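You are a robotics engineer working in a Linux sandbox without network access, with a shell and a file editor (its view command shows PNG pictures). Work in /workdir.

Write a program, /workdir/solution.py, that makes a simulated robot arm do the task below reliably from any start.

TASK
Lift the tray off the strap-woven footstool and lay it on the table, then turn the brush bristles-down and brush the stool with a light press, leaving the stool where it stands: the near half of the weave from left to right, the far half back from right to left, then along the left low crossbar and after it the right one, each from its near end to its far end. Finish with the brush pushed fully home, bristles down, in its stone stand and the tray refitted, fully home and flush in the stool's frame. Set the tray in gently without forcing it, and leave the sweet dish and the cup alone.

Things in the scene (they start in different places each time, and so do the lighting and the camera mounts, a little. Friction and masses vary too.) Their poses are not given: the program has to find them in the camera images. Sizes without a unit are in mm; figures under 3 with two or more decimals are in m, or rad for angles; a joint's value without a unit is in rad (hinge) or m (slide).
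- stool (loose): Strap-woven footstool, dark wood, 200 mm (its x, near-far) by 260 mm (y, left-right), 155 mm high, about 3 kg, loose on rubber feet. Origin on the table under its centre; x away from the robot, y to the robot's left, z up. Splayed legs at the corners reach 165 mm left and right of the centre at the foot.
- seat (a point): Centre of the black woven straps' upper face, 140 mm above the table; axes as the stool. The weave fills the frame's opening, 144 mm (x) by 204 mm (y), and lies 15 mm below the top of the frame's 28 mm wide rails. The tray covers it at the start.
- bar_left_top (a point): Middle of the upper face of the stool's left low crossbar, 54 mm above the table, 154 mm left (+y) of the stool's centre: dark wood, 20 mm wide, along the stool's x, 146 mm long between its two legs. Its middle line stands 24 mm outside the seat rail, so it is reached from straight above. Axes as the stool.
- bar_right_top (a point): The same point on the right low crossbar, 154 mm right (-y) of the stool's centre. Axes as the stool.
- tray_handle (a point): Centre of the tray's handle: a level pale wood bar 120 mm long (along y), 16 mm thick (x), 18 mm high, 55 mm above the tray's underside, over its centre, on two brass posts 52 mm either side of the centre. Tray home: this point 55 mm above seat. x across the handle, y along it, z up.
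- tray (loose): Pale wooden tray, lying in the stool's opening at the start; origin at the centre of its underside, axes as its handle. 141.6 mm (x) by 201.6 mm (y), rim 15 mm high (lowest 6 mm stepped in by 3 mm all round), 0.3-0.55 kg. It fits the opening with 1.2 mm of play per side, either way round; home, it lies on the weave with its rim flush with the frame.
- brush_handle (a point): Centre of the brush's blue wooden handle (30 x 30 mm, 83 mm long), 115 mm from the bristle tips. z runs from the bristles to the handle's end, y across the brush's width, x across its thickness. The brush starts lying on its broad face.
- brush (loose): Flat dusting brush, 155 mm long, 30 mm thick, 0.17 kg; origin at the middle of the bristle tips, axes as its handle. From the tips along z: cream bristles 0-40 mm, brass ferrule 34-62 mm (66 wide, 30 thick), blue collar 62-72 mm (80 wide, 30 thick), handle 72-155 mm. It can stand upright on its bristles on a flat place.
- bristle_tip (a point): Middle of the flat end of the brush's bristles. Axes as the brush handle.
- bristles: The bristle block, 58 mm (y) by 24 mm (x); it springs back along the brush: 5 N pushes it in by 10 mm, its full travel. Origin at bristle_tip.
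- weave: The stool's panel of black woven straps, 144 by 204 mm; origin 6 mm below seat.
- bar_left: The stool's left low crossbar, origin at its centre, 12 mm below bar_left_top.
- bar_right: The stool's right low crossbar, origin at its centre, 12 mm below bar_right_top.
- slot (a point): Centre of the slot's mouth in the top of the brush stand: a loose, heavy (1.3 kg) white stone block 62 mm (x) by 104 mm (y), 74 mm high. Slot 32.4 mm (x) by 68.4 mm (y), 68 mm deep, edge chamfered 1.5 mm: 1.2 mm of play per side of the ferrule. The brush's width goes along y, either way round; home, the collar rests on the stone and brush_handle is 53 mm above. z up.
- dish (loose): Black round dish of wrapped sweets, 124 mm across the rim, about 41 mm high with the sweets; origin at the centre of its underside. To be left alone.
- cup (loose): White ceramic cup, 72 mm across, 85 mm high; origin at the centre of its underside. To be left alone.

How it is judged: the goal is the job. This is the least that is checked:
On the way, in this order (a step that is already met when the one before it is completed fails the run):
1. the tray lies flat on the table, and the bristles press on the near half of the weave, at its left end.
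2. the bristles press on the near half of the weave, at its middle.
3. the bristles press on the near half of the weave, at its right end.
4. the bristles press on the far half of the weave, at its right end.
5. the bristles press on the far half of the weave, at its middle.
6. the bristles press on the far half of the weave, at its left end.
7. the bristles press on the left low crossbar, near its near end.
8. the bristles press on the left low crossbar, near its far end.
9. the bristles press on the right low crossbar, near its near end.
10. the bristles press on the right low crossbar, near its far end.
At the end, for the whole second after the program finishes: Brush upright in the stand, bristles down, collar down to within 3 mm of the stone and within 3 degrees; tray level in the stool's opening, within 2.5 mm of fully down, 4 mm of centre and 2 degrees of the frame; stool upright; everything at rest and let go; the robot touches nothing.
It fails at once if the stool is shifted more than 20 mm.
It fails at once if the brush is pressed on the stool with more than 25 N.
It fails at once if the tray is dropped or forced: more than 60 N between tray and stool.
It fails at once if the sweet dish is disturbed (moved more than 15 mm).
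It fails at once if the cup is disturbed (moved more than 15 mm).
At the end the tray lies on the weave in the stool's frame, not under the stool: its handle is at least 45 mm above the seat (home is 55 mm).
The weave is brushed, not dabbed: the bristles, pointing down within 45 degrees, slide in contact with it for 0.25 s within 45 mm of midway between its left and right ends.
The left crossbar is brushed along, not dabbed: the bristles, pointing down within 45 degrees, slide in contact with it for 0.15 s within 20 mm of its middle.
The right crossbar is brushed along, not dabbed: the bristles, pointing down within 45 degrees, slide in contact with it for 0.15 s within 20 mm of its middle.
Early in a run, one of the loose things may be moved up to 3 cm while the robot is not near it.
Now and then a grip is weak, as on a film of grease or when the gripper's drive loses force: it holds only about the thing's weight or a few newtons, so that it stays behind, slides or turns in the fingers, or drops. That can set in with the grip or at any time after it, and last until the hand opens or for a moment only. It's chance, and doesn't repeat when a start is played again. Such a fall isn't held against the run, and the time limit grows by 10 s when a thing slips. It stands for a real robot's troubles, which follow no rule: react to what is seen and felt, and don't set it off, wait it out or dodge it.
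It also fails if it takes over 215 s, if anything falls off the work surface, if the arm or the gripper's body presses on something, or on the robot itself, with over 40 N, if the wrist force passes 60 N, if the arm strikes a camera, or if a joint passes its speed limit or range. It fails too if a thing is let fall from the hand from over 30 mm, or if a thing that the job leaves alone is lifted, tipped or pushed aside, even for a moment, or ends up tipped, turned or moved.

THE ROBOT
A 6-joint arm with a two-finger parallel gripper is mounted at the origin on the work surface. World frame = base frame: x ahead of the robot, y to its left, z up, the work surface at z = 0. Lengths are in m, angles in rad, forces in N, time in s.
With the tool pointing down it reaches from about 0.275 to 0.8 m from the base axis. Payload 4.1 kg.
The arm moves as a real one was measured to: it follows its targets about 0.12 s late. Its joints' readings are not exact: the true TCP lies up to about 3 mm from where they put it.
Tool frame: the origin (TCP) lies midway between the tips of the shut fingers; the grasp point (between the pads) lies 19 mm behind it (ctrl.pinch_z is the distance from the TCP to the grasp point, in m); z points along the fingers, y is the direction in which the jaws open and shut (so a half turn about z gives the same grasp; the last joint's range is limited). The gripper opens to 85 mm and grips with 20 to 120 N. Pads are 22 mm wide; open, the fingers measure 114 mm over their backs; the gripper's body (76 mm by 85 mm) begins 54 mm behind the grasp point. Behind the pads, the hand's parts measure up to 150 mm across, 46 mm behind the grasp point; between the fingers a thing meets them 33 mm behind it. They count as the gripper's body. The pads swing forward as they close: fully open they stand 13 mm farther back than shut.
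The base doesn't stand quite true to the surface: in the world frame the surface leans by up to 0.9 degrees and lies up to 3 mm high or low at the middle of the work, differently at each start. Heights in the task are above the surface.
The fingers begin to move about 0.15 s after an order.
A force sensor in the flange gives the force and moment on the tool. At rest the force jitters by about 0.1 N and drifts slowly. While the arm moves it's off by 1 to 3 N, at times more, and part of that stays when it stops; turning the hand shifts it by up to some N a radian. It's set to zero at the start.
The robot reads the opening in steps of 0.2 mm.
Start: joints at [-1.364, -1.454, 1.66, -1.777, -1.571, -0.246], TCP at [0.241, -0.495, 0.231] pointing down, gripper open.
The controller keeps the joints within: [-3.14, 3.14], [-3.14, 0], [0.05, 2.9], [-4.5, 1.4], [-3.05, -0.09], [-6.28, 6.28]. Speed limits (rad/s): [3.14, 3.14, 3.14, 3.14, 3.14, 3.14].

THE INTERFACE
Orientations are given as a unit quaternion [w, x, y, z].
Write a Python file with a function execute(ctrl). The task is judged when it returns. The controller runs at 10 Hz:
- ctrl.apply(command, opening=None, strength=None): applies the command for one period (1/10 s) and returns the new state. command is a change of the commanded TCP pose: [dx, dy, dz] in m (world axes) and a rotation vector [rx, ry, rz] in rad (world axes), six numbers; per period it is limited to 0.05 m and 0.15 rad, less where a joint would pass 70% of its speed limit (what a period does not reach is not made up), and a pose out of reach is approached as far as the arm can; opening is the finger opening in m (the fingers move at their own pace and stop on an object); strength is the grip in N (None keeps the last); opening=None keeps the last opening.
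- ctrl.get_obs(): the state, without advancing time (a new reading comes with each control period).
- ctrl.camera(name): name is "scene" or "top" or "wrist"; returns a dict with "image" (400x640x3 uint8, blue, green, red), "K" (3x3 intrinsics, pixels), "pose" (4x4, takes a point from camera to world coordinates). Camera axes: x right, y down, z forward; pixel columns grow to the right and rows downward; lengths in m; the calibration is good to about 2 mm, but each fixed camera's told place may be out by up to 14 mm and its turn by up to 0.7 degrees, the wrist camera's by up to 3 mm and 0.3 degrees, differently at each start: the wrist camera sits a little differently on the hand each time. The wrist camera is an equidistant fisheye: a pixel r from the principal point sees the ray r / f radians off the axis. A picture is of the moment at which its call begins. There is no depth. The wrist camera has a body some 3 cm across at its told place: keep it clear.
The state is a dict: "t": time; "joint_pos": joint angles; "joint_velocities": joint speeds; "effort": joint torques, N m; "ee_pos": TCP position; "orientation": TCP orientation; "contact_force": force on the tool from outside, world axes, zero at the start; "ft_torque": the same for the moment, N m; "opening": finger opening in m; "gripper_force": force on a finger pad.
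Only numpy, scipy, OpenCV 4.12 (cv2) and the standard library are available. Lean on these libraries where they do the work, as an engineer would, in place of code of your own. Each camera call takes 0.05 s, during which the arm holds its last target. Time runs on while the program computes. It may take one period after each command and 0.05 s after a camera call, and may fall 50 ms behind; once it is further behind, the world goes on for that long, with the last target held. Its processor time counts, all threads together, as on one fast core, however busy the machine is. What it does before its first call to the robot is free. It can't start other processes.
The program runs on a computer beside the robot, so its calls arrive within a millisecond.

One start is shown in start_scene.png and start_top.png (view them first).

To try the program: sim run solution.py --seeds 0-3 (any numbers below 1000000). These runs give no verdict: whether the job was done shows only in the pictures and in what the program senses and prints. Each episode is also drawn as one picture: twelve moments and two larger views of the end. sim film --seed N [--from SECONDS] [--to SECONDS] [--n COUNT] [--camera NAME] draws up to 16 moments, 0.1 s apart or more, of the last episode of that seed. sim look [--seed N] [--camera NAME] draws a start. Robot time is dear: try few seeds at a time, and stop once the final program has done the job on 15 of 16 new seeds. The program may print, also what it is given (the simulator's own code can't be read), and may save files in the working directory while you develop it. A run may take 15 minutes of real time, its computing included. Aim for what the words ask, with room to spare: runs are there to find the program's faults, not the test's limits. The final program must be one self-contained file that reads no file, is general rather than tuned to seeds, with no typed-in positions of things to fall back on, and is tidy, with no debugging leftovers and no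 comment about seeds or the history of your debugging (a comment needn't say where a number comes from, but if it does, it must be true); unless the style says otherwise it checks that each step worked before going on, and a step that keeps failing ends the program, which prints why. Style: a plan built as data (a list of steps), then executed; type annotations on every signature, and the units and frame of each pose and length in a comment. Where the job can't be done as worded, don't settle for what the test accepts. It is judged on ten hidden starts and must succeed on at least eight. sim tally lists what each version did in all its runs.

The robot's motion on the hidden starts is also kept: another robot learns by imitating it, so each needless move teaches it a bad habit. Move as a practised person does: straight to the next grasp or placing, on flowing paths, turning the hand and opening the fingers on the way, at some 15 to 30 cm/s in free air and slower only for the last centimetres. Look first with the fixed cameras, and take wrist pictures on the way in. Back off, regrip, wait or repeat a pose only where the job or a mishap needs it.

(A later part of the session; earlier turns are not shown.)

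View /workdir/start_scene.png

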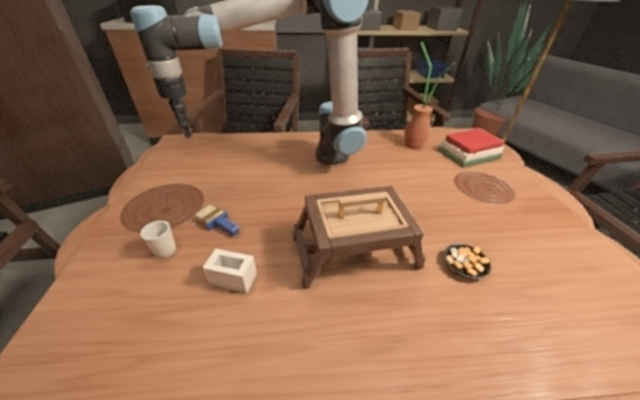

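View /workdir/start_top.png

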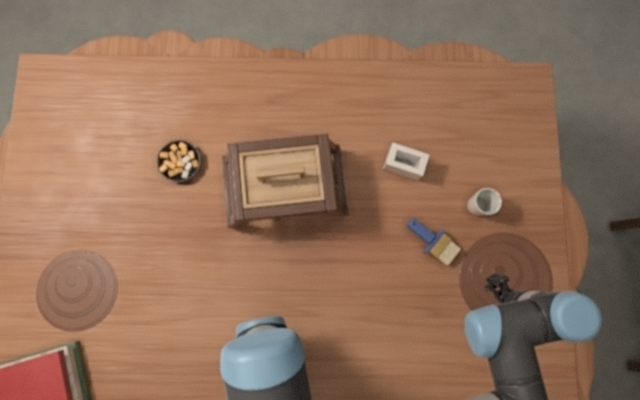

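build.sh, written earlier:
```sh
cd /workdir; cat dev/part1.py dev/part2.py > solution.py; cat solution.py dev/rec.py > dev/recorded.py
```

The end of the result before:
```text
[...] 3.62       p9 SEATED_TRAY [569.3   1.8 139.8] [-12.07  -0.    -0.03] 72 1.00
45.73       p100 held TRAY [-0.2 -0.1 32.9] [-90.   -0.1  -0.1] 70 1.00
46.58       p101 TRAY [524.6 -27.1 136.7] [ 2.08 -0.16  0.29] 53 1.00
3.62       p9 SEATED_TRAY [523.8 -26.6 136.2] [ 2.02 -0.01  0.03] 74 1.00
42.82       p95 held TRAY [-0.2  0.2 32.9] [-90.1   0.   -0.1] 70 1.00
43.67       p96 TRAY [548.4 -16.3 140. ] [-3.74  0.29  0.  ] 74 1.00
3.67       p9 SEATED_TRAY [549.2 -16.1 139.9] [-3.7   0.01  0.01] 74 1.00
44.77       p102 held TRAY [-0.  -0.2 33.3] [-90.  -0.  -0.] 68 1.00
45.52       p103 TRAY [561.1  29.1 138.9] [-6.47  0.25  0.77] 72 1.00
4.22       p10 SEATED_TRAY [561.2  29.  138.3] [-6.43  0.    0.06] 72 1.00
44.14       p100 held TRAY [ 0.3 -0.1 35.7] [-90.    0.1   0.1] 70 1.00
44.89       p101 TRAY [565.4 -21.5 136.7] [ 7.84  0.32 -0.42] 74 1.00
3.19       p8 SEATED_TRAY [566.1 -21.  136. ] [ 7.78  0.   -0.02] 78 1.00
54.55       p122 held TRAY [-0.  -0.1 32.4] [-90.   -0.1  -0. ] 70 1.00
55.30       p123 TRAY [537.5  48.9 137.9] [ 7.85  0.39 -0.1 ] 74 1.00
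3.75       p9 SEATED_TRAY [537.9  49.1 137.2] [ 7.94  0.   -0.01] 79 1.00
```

```bash
cd /workdir && PYTHONPATH=dev python3 - <<'E'
from ed import F
f=F('dev/part1.py')
f.rep("    solid=np.array([STONE]),\n","    solid=np.array([*mirrored(box((16.2, 31), 104, (0, 74)), [0]), *mirrored(box(62, (34.2, 52), (0, 74)), [1])]),\n")
f.rep("PRESSED_BRUSH = replace(BRUSH, edges=RIGID_EDGES)\n","""PRESSED_BRUSH = replace(BRUSH, edges=RIGID_EDGES)
OUTLINED_BRUSH = replace(BRUSH, edges=joined(edges(BRISTLES, 3, 1), edges(FERRULE, 3, 2.5),
                                             edges(COLLAR, 3, 2.5), edges(HANDLE, 3, 5)))
""")
f.rep("return points[shown], along[shown], marked[wanted][shown]","return points[shown], along[shown], marked[wanted][shown] | ~model.marked.any()")
f.between("def fit_edges(","def edge_support",'''def edge_constraints(shape: Shape, pose: Pose, view: View, points: Array, along: Array,
                     reach: float) -> tuple[Array, Array, Array]:
    """For edge points of a thing at pose: pixels across the edge per m that they move (n, 3, thing's
    axes), and the offset (pixels) and contrast of the picture's edge."""
    where = view.project(carry(pose, points))
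    slopes = np.stack([view.project(carry(pose, points + step)) - where for step in 1e-5 * np.eye(3)], -1) / 1e-5
    normal = unit(np.einsum('nij,nj->ni', slopes, along))[:, ::-1] * [1, -1]
    outward = points * (1 - along) * [1, 1, 0]
    normal *= np.where(np.einsum('ni,nij,nj->n', normal, slopes, outward) < 0, -1, 1)[:, None]
    return np.einsum('ni,nij->nj', normal, slopes), *edge_offsets(view, where, normal, reach, shape.pale)


def fit_edges(shape: Shape, guess: Pose, views: Sequence[View], doubt: Array,
              reaches: Sequence[float] = (8, 6, 4, 3, 2)) -> Fit:
    """Refine a pose by laying the shape's edges on those in one or more pictures.

    doubt is how far the guess may be out along (m) and about (rad) the thing's own axes;
    reaches are the search distances (pixels) of successive rounds.
    """
    visible = [visible_edges(shape, guess, view) for view in views]
    points, along, marked = map(np.concatenate, zip(*visible))
    if min(len(part[0]) for part in visible) < 20:
        return Fit(guess, len(points), 0.0, 0.0)
    pivot = shape.solid.mean((0, 1)) * UP
    change, pose = np.zeros(6), guess
    for reach in reaches:
        pull, offset, contrast = map(np.concatenate, zip(*(
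            edge_constraints(shape, pose, view, *part[:2], reach) for view, part in zip(views, visible))))
        jacobian = np.hstack([pull, np.cross(points - pivot, pull)])
        step = np.zeros(6)
        for tolerance in np.geomspace(reach / 2, max(reach / 6, 0.5), 4):
            weight = np.minimum(contrast / 0.2, 1) / (1 + ((offset - jacobian @ step) / tolerance) ** 2) ** 2
            weighted = jacobian.T * weight * 0.3
            step = np.linalg.solve(weighted @ jacobian + np.diag(doubt ** -2.0),
                                   weighted @ offset - change / doubt ** 2)
        change += step
        pose = guess @ shift(*pivot + change[:3]) @ turn(*change[3:]) @ shift(*-pivot)
    agreed = (np.abs(offset - jacobian @ step) < 1.2) & (contrast > 0.06)
    shares = [agreed[group].mean() for group in marked & (along.T > 0.5)
              if group.sum() >= max(8, marked.sum() / 8)]
    return Fit(pose, len(points), float(min(shares)) if len(shares) > 1 else 0.0,
               float(np.mean(agreed * np.minimum(contrast / 0.3, 1))))


''')
f.save()
f=F('dev/part2.py')
import re
f.rep("STAND.solid * 1.4","STAND.bounds * 1.4")
f.rep("fit_edges(PADS, tcp, replace(wrist, screens=[]),","fit_edges(PADS, tcp, [replace(wrist, screens=[])],")
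f.s=re.sub(r"(fit_edges\([^\n]*?), view,",r"\1, [view],",f.s)
f.save()
E
grep -n "fit_edges" dev/part2.py; sh dev/build.sh
cat > dev/t24.py <<'E'
from tools import *
import sys;sys.argv=[0,'solution']
from t21 import *
rng=np.random.default_rng(1);ims=[]
L=[(9,k,83) for k in (83,84,85,86,87,88,89,90,91,92)]+[(9,k,105) for k in (104,105,106)]+[(4,80,80),(5,83,83),(6,78,78),(8,83,83),(10,81,81),(11,102,102),(2,44,43),(2,45,43),(4,23,25),(4,24,25),(4,25,25)]
for n,k,kk in L:
    r=load(n);sc,v=scene(r,k);sc.held=None;v=sc.screened(v,sc.brush)
    e=[e for e in r['ev'] if e[2]=='fit' and e[1]==kk and 'BRUSH' in e[3]]
    base=e[-1][4] if e else r['pics'][k]['poses']['brush']
    out=''
    for sh in (S.BRUSH,S.OUTLINED_BRUSH):
        f=S.fit_edges(sh,base,[v],np.repeat([.004,.04],3));E=[];A=[]
        for i in range(12):
            g=base@S.screws(rng.normal(size=(1,6))*np.repeat([.003,.04],3),np.array([0,0,.09]))[0]
            h=S.fit_edges(sh,g,[v],np.repeat([.004,.04],3));E.append(S.misfit(sh,h.pose,f.pose)*1e3);A.append(h.agreed)
        E=np.array(E);A=np.array(A)
        out+=' | n%d a%.2f c%.2f d%.1f  good %d errgood med %.1f max %.1f'%(f.seen,f.agreed,f.clarity,S.misfit(sh,f.pose,base)*1e3,(A>.6).sum(),*(np.percentile(E[A>.6],[50,100]) if (A>.6).any() else (0,0)))
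    print(n,k,out)
    c=v.project(S.carry(base,sh.bounds.mean(1)))[0].astype(int);h=75;c=np.clip(c,h,[640-h,400-h])
    ims.append(draw(S,v,[(sh,f.pose)],2,(c[0]-h,c[1]-h,c[0]+h,c[1]+h)))
cv2.imwrite('pics/z.png',grid(ims,6))
E
python3 dev/t24.py
```

View /workdir/pics/z.png

```text
209:        pads = fit_edges(PADS, tcp, [replace(wrist, screens=[])], np.repeat([0.003, 1e-5], 3), (10, 6, 4, 2))
255:                self.follow_stool(fit_edges(STOOL, pose, [view], np.array([0.01, 0.01, 1e-4, 1e-4, 1e-4, 0.1]),
281:            fit = fit_edges(shape, guess, [view], np.repeat([0.004, 0.04], 3))
288:            fit = fit_edges(shape, guess, [view], doubt, (6, 4, 4, 3, 2))
296:                    moved = fit_edges(shape, shift(*offset * away) @ found, [view], doubt)
313:        fit = fit_edges(shape, expected, [view], doubt, (5, 3, 2))
320:                moved = fit_edges(shape, poses[index], [view], loose, (6, 4, 3, 2))
344:                fit = fit_edges(shape, pose, [view], np.repeat([0.004, 0.06], 3))
9 83  | n111 a0.77 c0.80 d3.3  good 6 errgood med 2.9 max 5.5 | n91 a0.96 c0.97 d2.6  good 9 errgood med 1.9 max 4.5
9 84  | n117 a0.77 c0.81 d1.3  good 8 errgood med 4.4 max 8.5 | n101 a0.95 c0.96 d3.6  good 8 errgood med 2.7 max 8.1
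9 85  | n96 a0.83 c0.86 d1.0  good 12 errgood med 4.3 max 8.2 | n75 a0.80 c0.86 d4.2  good 4 errgood med 4.2 max 7.7
9 86  | n64 a0.68 c0.77 d2.1  good 8 errgood med 4.7 max 17.5 | n52 a0.62 c0.69 d2.2  good 9 errgood med 6.7 max 12.8
9 87  | n100 a0.85 c0.82 d2.6  good 6 errgood med 5.5 max 10.4 | n73 a0.72 c0.85 d4.4  good 3 errgood med 5.8 max 7.7
9 88  | n97 a0.78 c0.82 d1.0  good 8 errgood med 3.7 max 5.7 | n74 a0.74 c0.81 d4.2  good 5 errgood med 4.9 max 10.1
9 89  | n96 a0.83 c0.84 d0.8  good 8 errgood med 5.5 max 16.6 | n69 a0.82 c0.80 d4.0  good 3 errgood med 3.0 max 3.2
9 90  | n129 a0.65 c0.70 d2.7  good 7 errgood med 4.9 max 8.6 | n124 a0.81 c0.89 d4.0  good 12 errgood med 3.6 max 10.5
9 91  | n130 a0.88 c0.87 d2.1  good 6 errgood med 2.5 max 6.5 | n126 a0.97 c0.97 d3.7  good 11 errgood med 2.6 max 7.4
9 92  | n118 a0.85 c0.90 d1.1  good 7 errgood med 2.9 max 5.7 | n105 a0.93 c0.95 d3.6  good 9 errgood med 3.2 max 9.4
9 104  | n154 a0.82 c0.84 d2.8  good 4 errgood med 4.1 max 6.5 | n126 a0.75 c0.78 d1.2  good 10 errgood med 2.9 max 5.1
9 105  | n157 a0.92 c0.97 d1.0  good 6 errgood med 3.0 max 8.0 | n132 a0.81 c0.83 d0.7  good 8 errgood med 1.8 max 4.9
9 106  | n158 a0.87 c0.88 d1.0  good 6 errgood med 2.6 max 3.8 | n132 a0.81 c0.89 d2.5  good 8 errgood med 0.8 max 3.9
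4 80  | n93 a0.74 c0.76 d3.6  good 5 errgood med 4.5 max 6.6 | n89 a0.60 c0.72 d0.8  good 4 errgood med 3.0 max 5.5
5 83  | n93 a0.85 c0.87 d0.1  good 9 errgood med 1.9 max 6.1 | n89 a0.80 c0.87 d0.3  good 9 errgood med 3.1 max 4.4
6 78  | n119 a0.71 c0.77 d0.8  good 3 errgood med 2.3 max 2.8 | n91 a0.96 c0.94 d3.3  good 6 errgood med 4.8 max 6.2
8 83  | n123 a0.76 c0.83 d0.4  good 11 errgood med 1.6 max 6.7 | n93 a0.95 c0.96 d1.2  good 10 errgood med 1.0 max 7.1
10 81  | n141 a0.71 c0.67 d0.4  good 7 errgood med 2.0 max 3.7 | n113 a0.64 c0.77 d0.4  good 9 errgood med 1.8 max 2.5
11 102  | n103 a0.73 c0.75 d2.3  good 7 errgood med 4.7 max 6.3 | n90 a0.78 c0.86 d2.8  good 8 errgood med 1.4 max 8.9
2 44  | n241 a0.77 c0.75 d2.7  good 9 errgood med 0.6 max 1.1 | n191 a0.77 c0.70 d3.0  good 9 errgood med 2.2 max 3.7
2 45  | n243 a0.79 c0.78 d2.7  good 7 errgood med 0.7 max 1.4 | n193 a0.76 c0.72 d2.1  good 9 errgood med 1.9 max 7.4
4 23  | n254 a0.87 c0.79 d1.9  good 10 errgood med 3.4 max 7.4 | n246 a0.74 c0.84 d3.2  good 12 errgood med 1.9 max 5.1
4 24  | n254 a0.69 c0.75 d1.6  good 12 errgood med 1.7 max 4.4 | n221 a0.61 c0.76 d3.2  good 2 errgood med 3.2 max 4.6
4 25  | n249 a0.87 c0.84 d3.4  good 9 errgood med 1.1 max 5.0 | n205 a0.85 c0.86 d3.3  good 10 errgood med 1.9 max 3.8
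```

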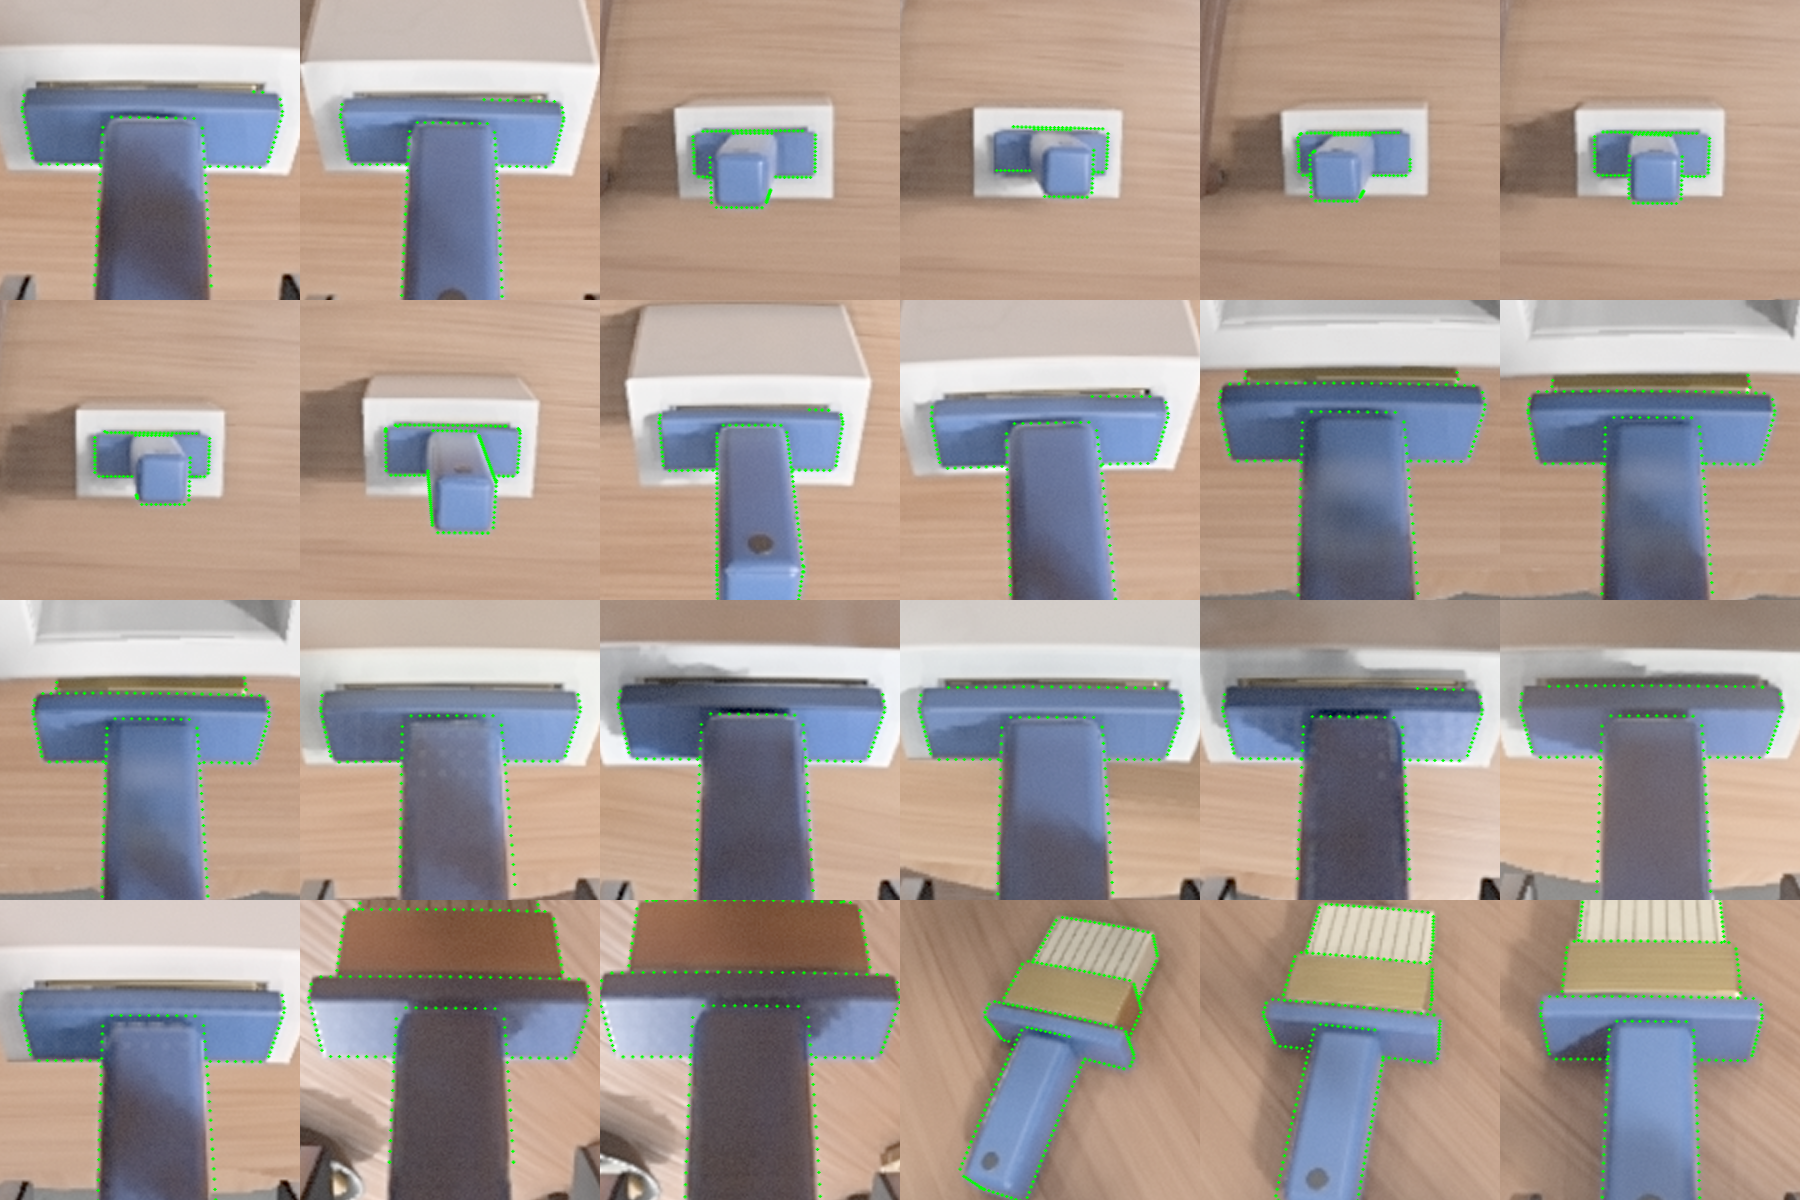

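```bash
cd /workdir && PYTHONPATH=dev python3 - <<'E'
from ed import F
f=F('dev/part2.py')
f.rep('''                @ shift(z=-self.shape.height) @ self.shape.rest)
''','''                @ shift(z=-self.shape.height) @ self.shape.rest)

    @property
    def loose_shape(self) -> Shape:
        """The shape to look for when it may lie anyhow."""
        return OUTLINED_BRUSH if self.shape is BRUSH else self.shape

    def found_at(self, pose: Pose) -> None:
        """Take a pose in any attitude, and tell from it whether the thing rests flat on the table."""
        if self.shape is BRUSH and pose[2, 0] < -0.5:
            pose = pose @ turn(z=np.pi)
        base = pose @ inv(self.shape.rest)
        self.pose, self.lost, self.askew = pose, False, bool(tilt(base) > 0.07 or base[2, 3] > 0.016)
''')
f.between("    def sight(self, thing","    def measure_grip",'''    def sight(self, thing: Thing, view: View) -> bool:
        """Update a resting thing from a wrist picture; False if the picture does not settle it."""
        if thing.askew:
            return self.sight_loose(thing, view, 0.5)
        view, shape, guess = self.screened(view, thing), thing.shape, thing.steady_pose
        if unit(view.eye - guess[:3, 3] - shape.height * UP)[2] < 0.5:  # too flat a view to trust
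            return False
        to_own_axes = np.abs(shape.rest[:3, :3].T)
        height_doubt = 1e-4 if thing is self.stool else 0.004  # the stool's is known from the tray
        doubt = np.r_[to_own_axes @ [0.01, 0.01, height_doubt], to_own_axes @ [0.006, 0.006, 0.1]]
        fit = fit_edges(shape, guess, [view], doubt, (6, 4, 4, 3, 2))
        tracked = fit.good and self.arm.time - thing.sighted < 1.0 and misfit(shape, fit.pose, guess) < 0.005
        if not tracked:  # edges alone can be mistaken for their neighbours: ask the colours too
            if view.shows(carry(guess, shape.edges.points[::5])).mean() < 0.3:
                return False
            found, score = self.search_near(shape, view, guess, 0.045)
            away = unit((found[:3, 3] - view.eye) * [1, 1, 0])
            for offset in (0, 0.008, -0.008) if score > 0.3 else ():
                moved = fit_edges(shape, shift(*offset * away) @ found, [view], doubt)
                fit = moved if moved.clarity > fit.clarity + 0.03 else fit
                if fit.good and misfit(shape, fit.pose, moved.pose) < 0.003:
                    break
        if fit.good:
            thing.pose, thing.sighted = fit.pose, self.arm.time
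            if shape is SEATED_TRAY:
                self.stool.pose = thing.steady_pose @ shift(z=-SEAT)
        return fit.good

    def sight_loose(self, thing: Thing, view: View, agreed: float) -> bool:
        """The same for a thing in any attitude, if that share of its edges is found."""
        fit = fit_edges(thing.loose_shape, thing.pose, [self.screened(view, thing)], np.repeat([0.004, 0.04], 3))
        if fit.seen < 40 or fit.agreed < agreed:
            return False
        thing.found_at(fit.pose)
        thing.sighted = self.arm.time
        return True

''')
f.between("        results = []\n        for attitude","    def clearance",'''        starts = [thing.pose, *(shift(*centre) @ turn(*gap(np.eye(4), attitude)[1]) @ shift(*-pivot)
                                for attitude in attitudes)]
        results = []
        for start in starts:
            pose = hunt(shape, blobs, start, pivot)
            for _ in range(2):
                fit = fit_edges(thing.loose_shape, pose, views, np.repeat([0.005, 0.08], 3), (5, 4, 3, 2))
                pose = fit.pose
            overlap = np.mean([blob.overlap(shape, pose[None])[0] for blob in blobs])
            unsupported = max(abs(self.height_above_support(thing, pose)) - 0.006, 0)
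            results.append((overlap + fit.clarity - 20 * unsupported, pose))
        score, pose = max(results, key=lambda result: result[0])
        if score > 1.1:
            thing.found_at(pose)
        return not thing.lost

    def height_above_support(self, thing: Thing, pose: Pose) -> float:
        """How far (m) a thing at pose is from the table and the other things; negative if it is in them."""
        points = carry(pose, thing.shape.skin)
        return min(points[:, 2].min() - self.table_height(pose[:2, 3]),
                   *(distance_to_boxes(carry(inv(other.steady_pose), points), other.shape.solid).min()
                     for other in self.things if other is not thing))

''')
f.rep("""        attitudes = [turn(z=yaw) @ shape.rest for yaw in np.arange(0, shape.period, np.pi / 2)]
""","""        lying = displaced(shape.rest, -shape.rest[:3, 3])
        attitudes = [turn(z=yaw) @ lying for yaw in np.arange(0, shape.period, np.pi / 2)]
""")
f.rep("""*(shift(*centre) @ turn(*gap(np.eye(4), attitude)[1]) @ shift(*-pivot)
                                for attitude in attitudes)]""","""*(shift(*centre) @ attitude @ shift(*-pivot) for attitude in attitudes)]""")
f.rep("""            self.put_back(thing)
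        if scene.held is not thing:""","""            self.put_back(thing)
        if thing.lost:
            self.find_again(thing)
        if scene.held is not thing:""")
f.rep("""        if not self.scene.sight(thing, self.scene.view('wrist')):
            arm.wait(4)
            thing.lost = not self.scene.sight(thing, self.scene.view('wrist'))
""","""        agreed = 0.55 if self.slipping else 0.3  # a sound grip has already told where it is
        if not self.scene.sight_loose(thing, self.scene.view('wrist'), agreed):
            arm.wait(4)
            thing.lost = not self.scene.sight_loose(thing, self.scene.view('wrist'), agreed)
""")
f.rep("""        self.let_go()
        scene.brush.lost = True
""","""        self.let_go()
""")
f.rep("""            if norm((pose - self.taken_from)[:2, 3]) < 0.03:
                place = self.taken_from
                self.insert(lambda: place, STOOL_SOCKET)
                self.let_go()
""","""            if norm((pose - self.taken_from)[:2, 3]) < 0.03:
                if (pose - self.taken_from)[2, 3] > 0.003:
                    self.insert(lambda: self.taken_from, STOOL_SOCKET)
                self.let_go()
""")
f.rep("""            if scene.sight(thing, scene.view('wrist')):
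                thing.lost = False
                return
""","""            if scene.sight_loose(thing, scene.view('wrist'), 0.65):
                return
""")
f.rep("for side in (0.06, -0.06):","for side in (0.08, -0.08):")
f.rep("0.36, 0.66), 0.37)","0.36, 0.66), 0.34)")
f.rep("abs(tray.pose[2, 3]) < 0.015","abs(tray.pose[2, 3]) < 0.02")
f.rep("ATTEMPTS = 5","ATTEMPTS = 7")
f.save()
f=F('dev/rec.py')
f.rep("""        o=s.c.apply(cmd,""","""        t=_REC.get('t',0);inj=False
        for name,nth,delay in _INJECT:
            ts=[e[0] for e in _REC['ev'] if e[2]=='>' and e[3]==name]
            if len(ts)>nth and 0<=t-ts[nth]-delay<0.25 and opening==0 and _REC['scene'].held:
                opening=_REC['w']+.005;inj=True;_ev('INJECT',name)
        if not inj and opening==0 and _REC.get('scene') and _REC['scene'].held:_REC['w']=.03 if _REC['scene'].held.name=='brush' else .016
        o=s.c.apply(cmd,""")
f.rep("_REC=dict(","_INJECT=[]\n_REC=dict(")
f.rep("_wrap(Arm,'lower')","_wrap(Robot,'rise');_wrap(Arm,'lower')")
f.save()
E
sh dev/build.sh; sed -n '/def locate/,/def height_above/p' dev/part2.py
cat > dev/t25.py <<'E'
from tools import *
import sys;A=sys.argv[1:];sys.argv=[0,'solution']
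from t21 import *
ims=[]
for a in A:
    n,k,name=a.split(':');r=load(n);k=int(k);sc,v1=scene(r,k-1);_,v2=scene(r,k);sc.held=None
    sc.things=[getattr(sc,n) for n in 'stool stand tray brush cup dish'.split()];sc.stand.sighted=0
    th=getattr(sc,name);th.lost=True;t=time.time()
    ok=sc.locate(th,[v1,v2],th.pose[:3,3]*[1,1,.5]);print(a,ok,fmt(th.pose),th.askew,'%.1fs'%(time.time()-t))
    for v in (v1,v2):
        c=v.project(S.carry(th.pose,th.shape.bounds.mean(1)))[0].astype(int);h=110;c=np.clip(c,h,[640-h,400-h])
        ims.append(draw(S,v,[(th.loose_shape,th.pose)],2,(c[0]-h,c[1]-h,c[0]+h,c[1]+h)))
cv2.imwrite('pics/z.png',grid(ims,4))
E
python3 dev/t25.py 9:86:brush 9:88:brush 9:122:brush 4:24:brush 4:86:tray
```

```text
    def locate(self, thing: Thing, views: Sequence[View], near: Array) -> bool:
        """Find a thing lying anyhow near a world point, from wrist pictures taken apart."""
        shape, views = thing.shape, [self.screened(view, thing) for view in views]
        blobs = [find_blob(shape, view, near, 0.3) for view in views]
        if not all(blobs):
            return False
        sights = [unit(blob.rays[blob.inside].mean(0)) for blob in blobs]
        across = [np.eye(3) - np.outer(sight, sight) for sight in sights]
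        centre = np.linalg.solve(sum(across), sum(a @ blob.eye for a, blob in zip(across, blobs)))
        centre[2] = np.clip(centre[2], 0.01, 0.27)
        pivot = shape.solid[shape.tinted].mean((0, 1))
        lying = displaced(shape.rest, -shape.rest[:3, 3])
        attitudes = [turn(z=yaw) @ lying for yaw in np.arange(0, shape.period, np.pi / 2)]
        attitudes += [np.eye(4), turn(z=np.pi / 2)] if thing is self.brush else []
        starts = [thing.pose, *(shift(*centre) @ attitude @ shift(*-pivot) for attitude in attitudes)]
        results = []
        for start in starts:
            pose = hunt(shape, blobs, start, pivot)
            for _ in range(2):
                fit = fit_edges(thing.loose_shape, pose, views, np.repeat([0.005, 0.08], 3), (5, 4, 3, 2))
                pose = fit.pose
            overlap = np.mean([blob.overlap(shape, pose[None])[0] for blob in blobs])
            unsupported = max(abs(self.height_above_support(thing, pose)) - 0.006, 0)
            results.append((overlap + fit.clarity - 20 * unsupported, pose))
        score, pose = max(results, key=lambda result: result[0])
        if score > 1.1:
            thing.found_at(pose)
        return not thing.lost

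    def height_above_support(self, thing: Thing, pose: Pose) -> float:
9:86:brush True [625.4 322.2  15.9] [-177.42    1.1    -0.55] True 1.1s
9:88:brush True [621.1 322.1  16. ] [2.32 0.54 0.61] True 1.1s
9:122:brush True [626.3 322.8  15. ] [ 2.53 -0.82  0.85] True 1.1s
4:24:brush True [ 368.6 -430.5   15.7] [161.6  -88.51  60.47] False 1.1s
4:86:tray True [319.9 -50.2   2.5] [-11.99   0.21  -0.15] False 0.4s
```

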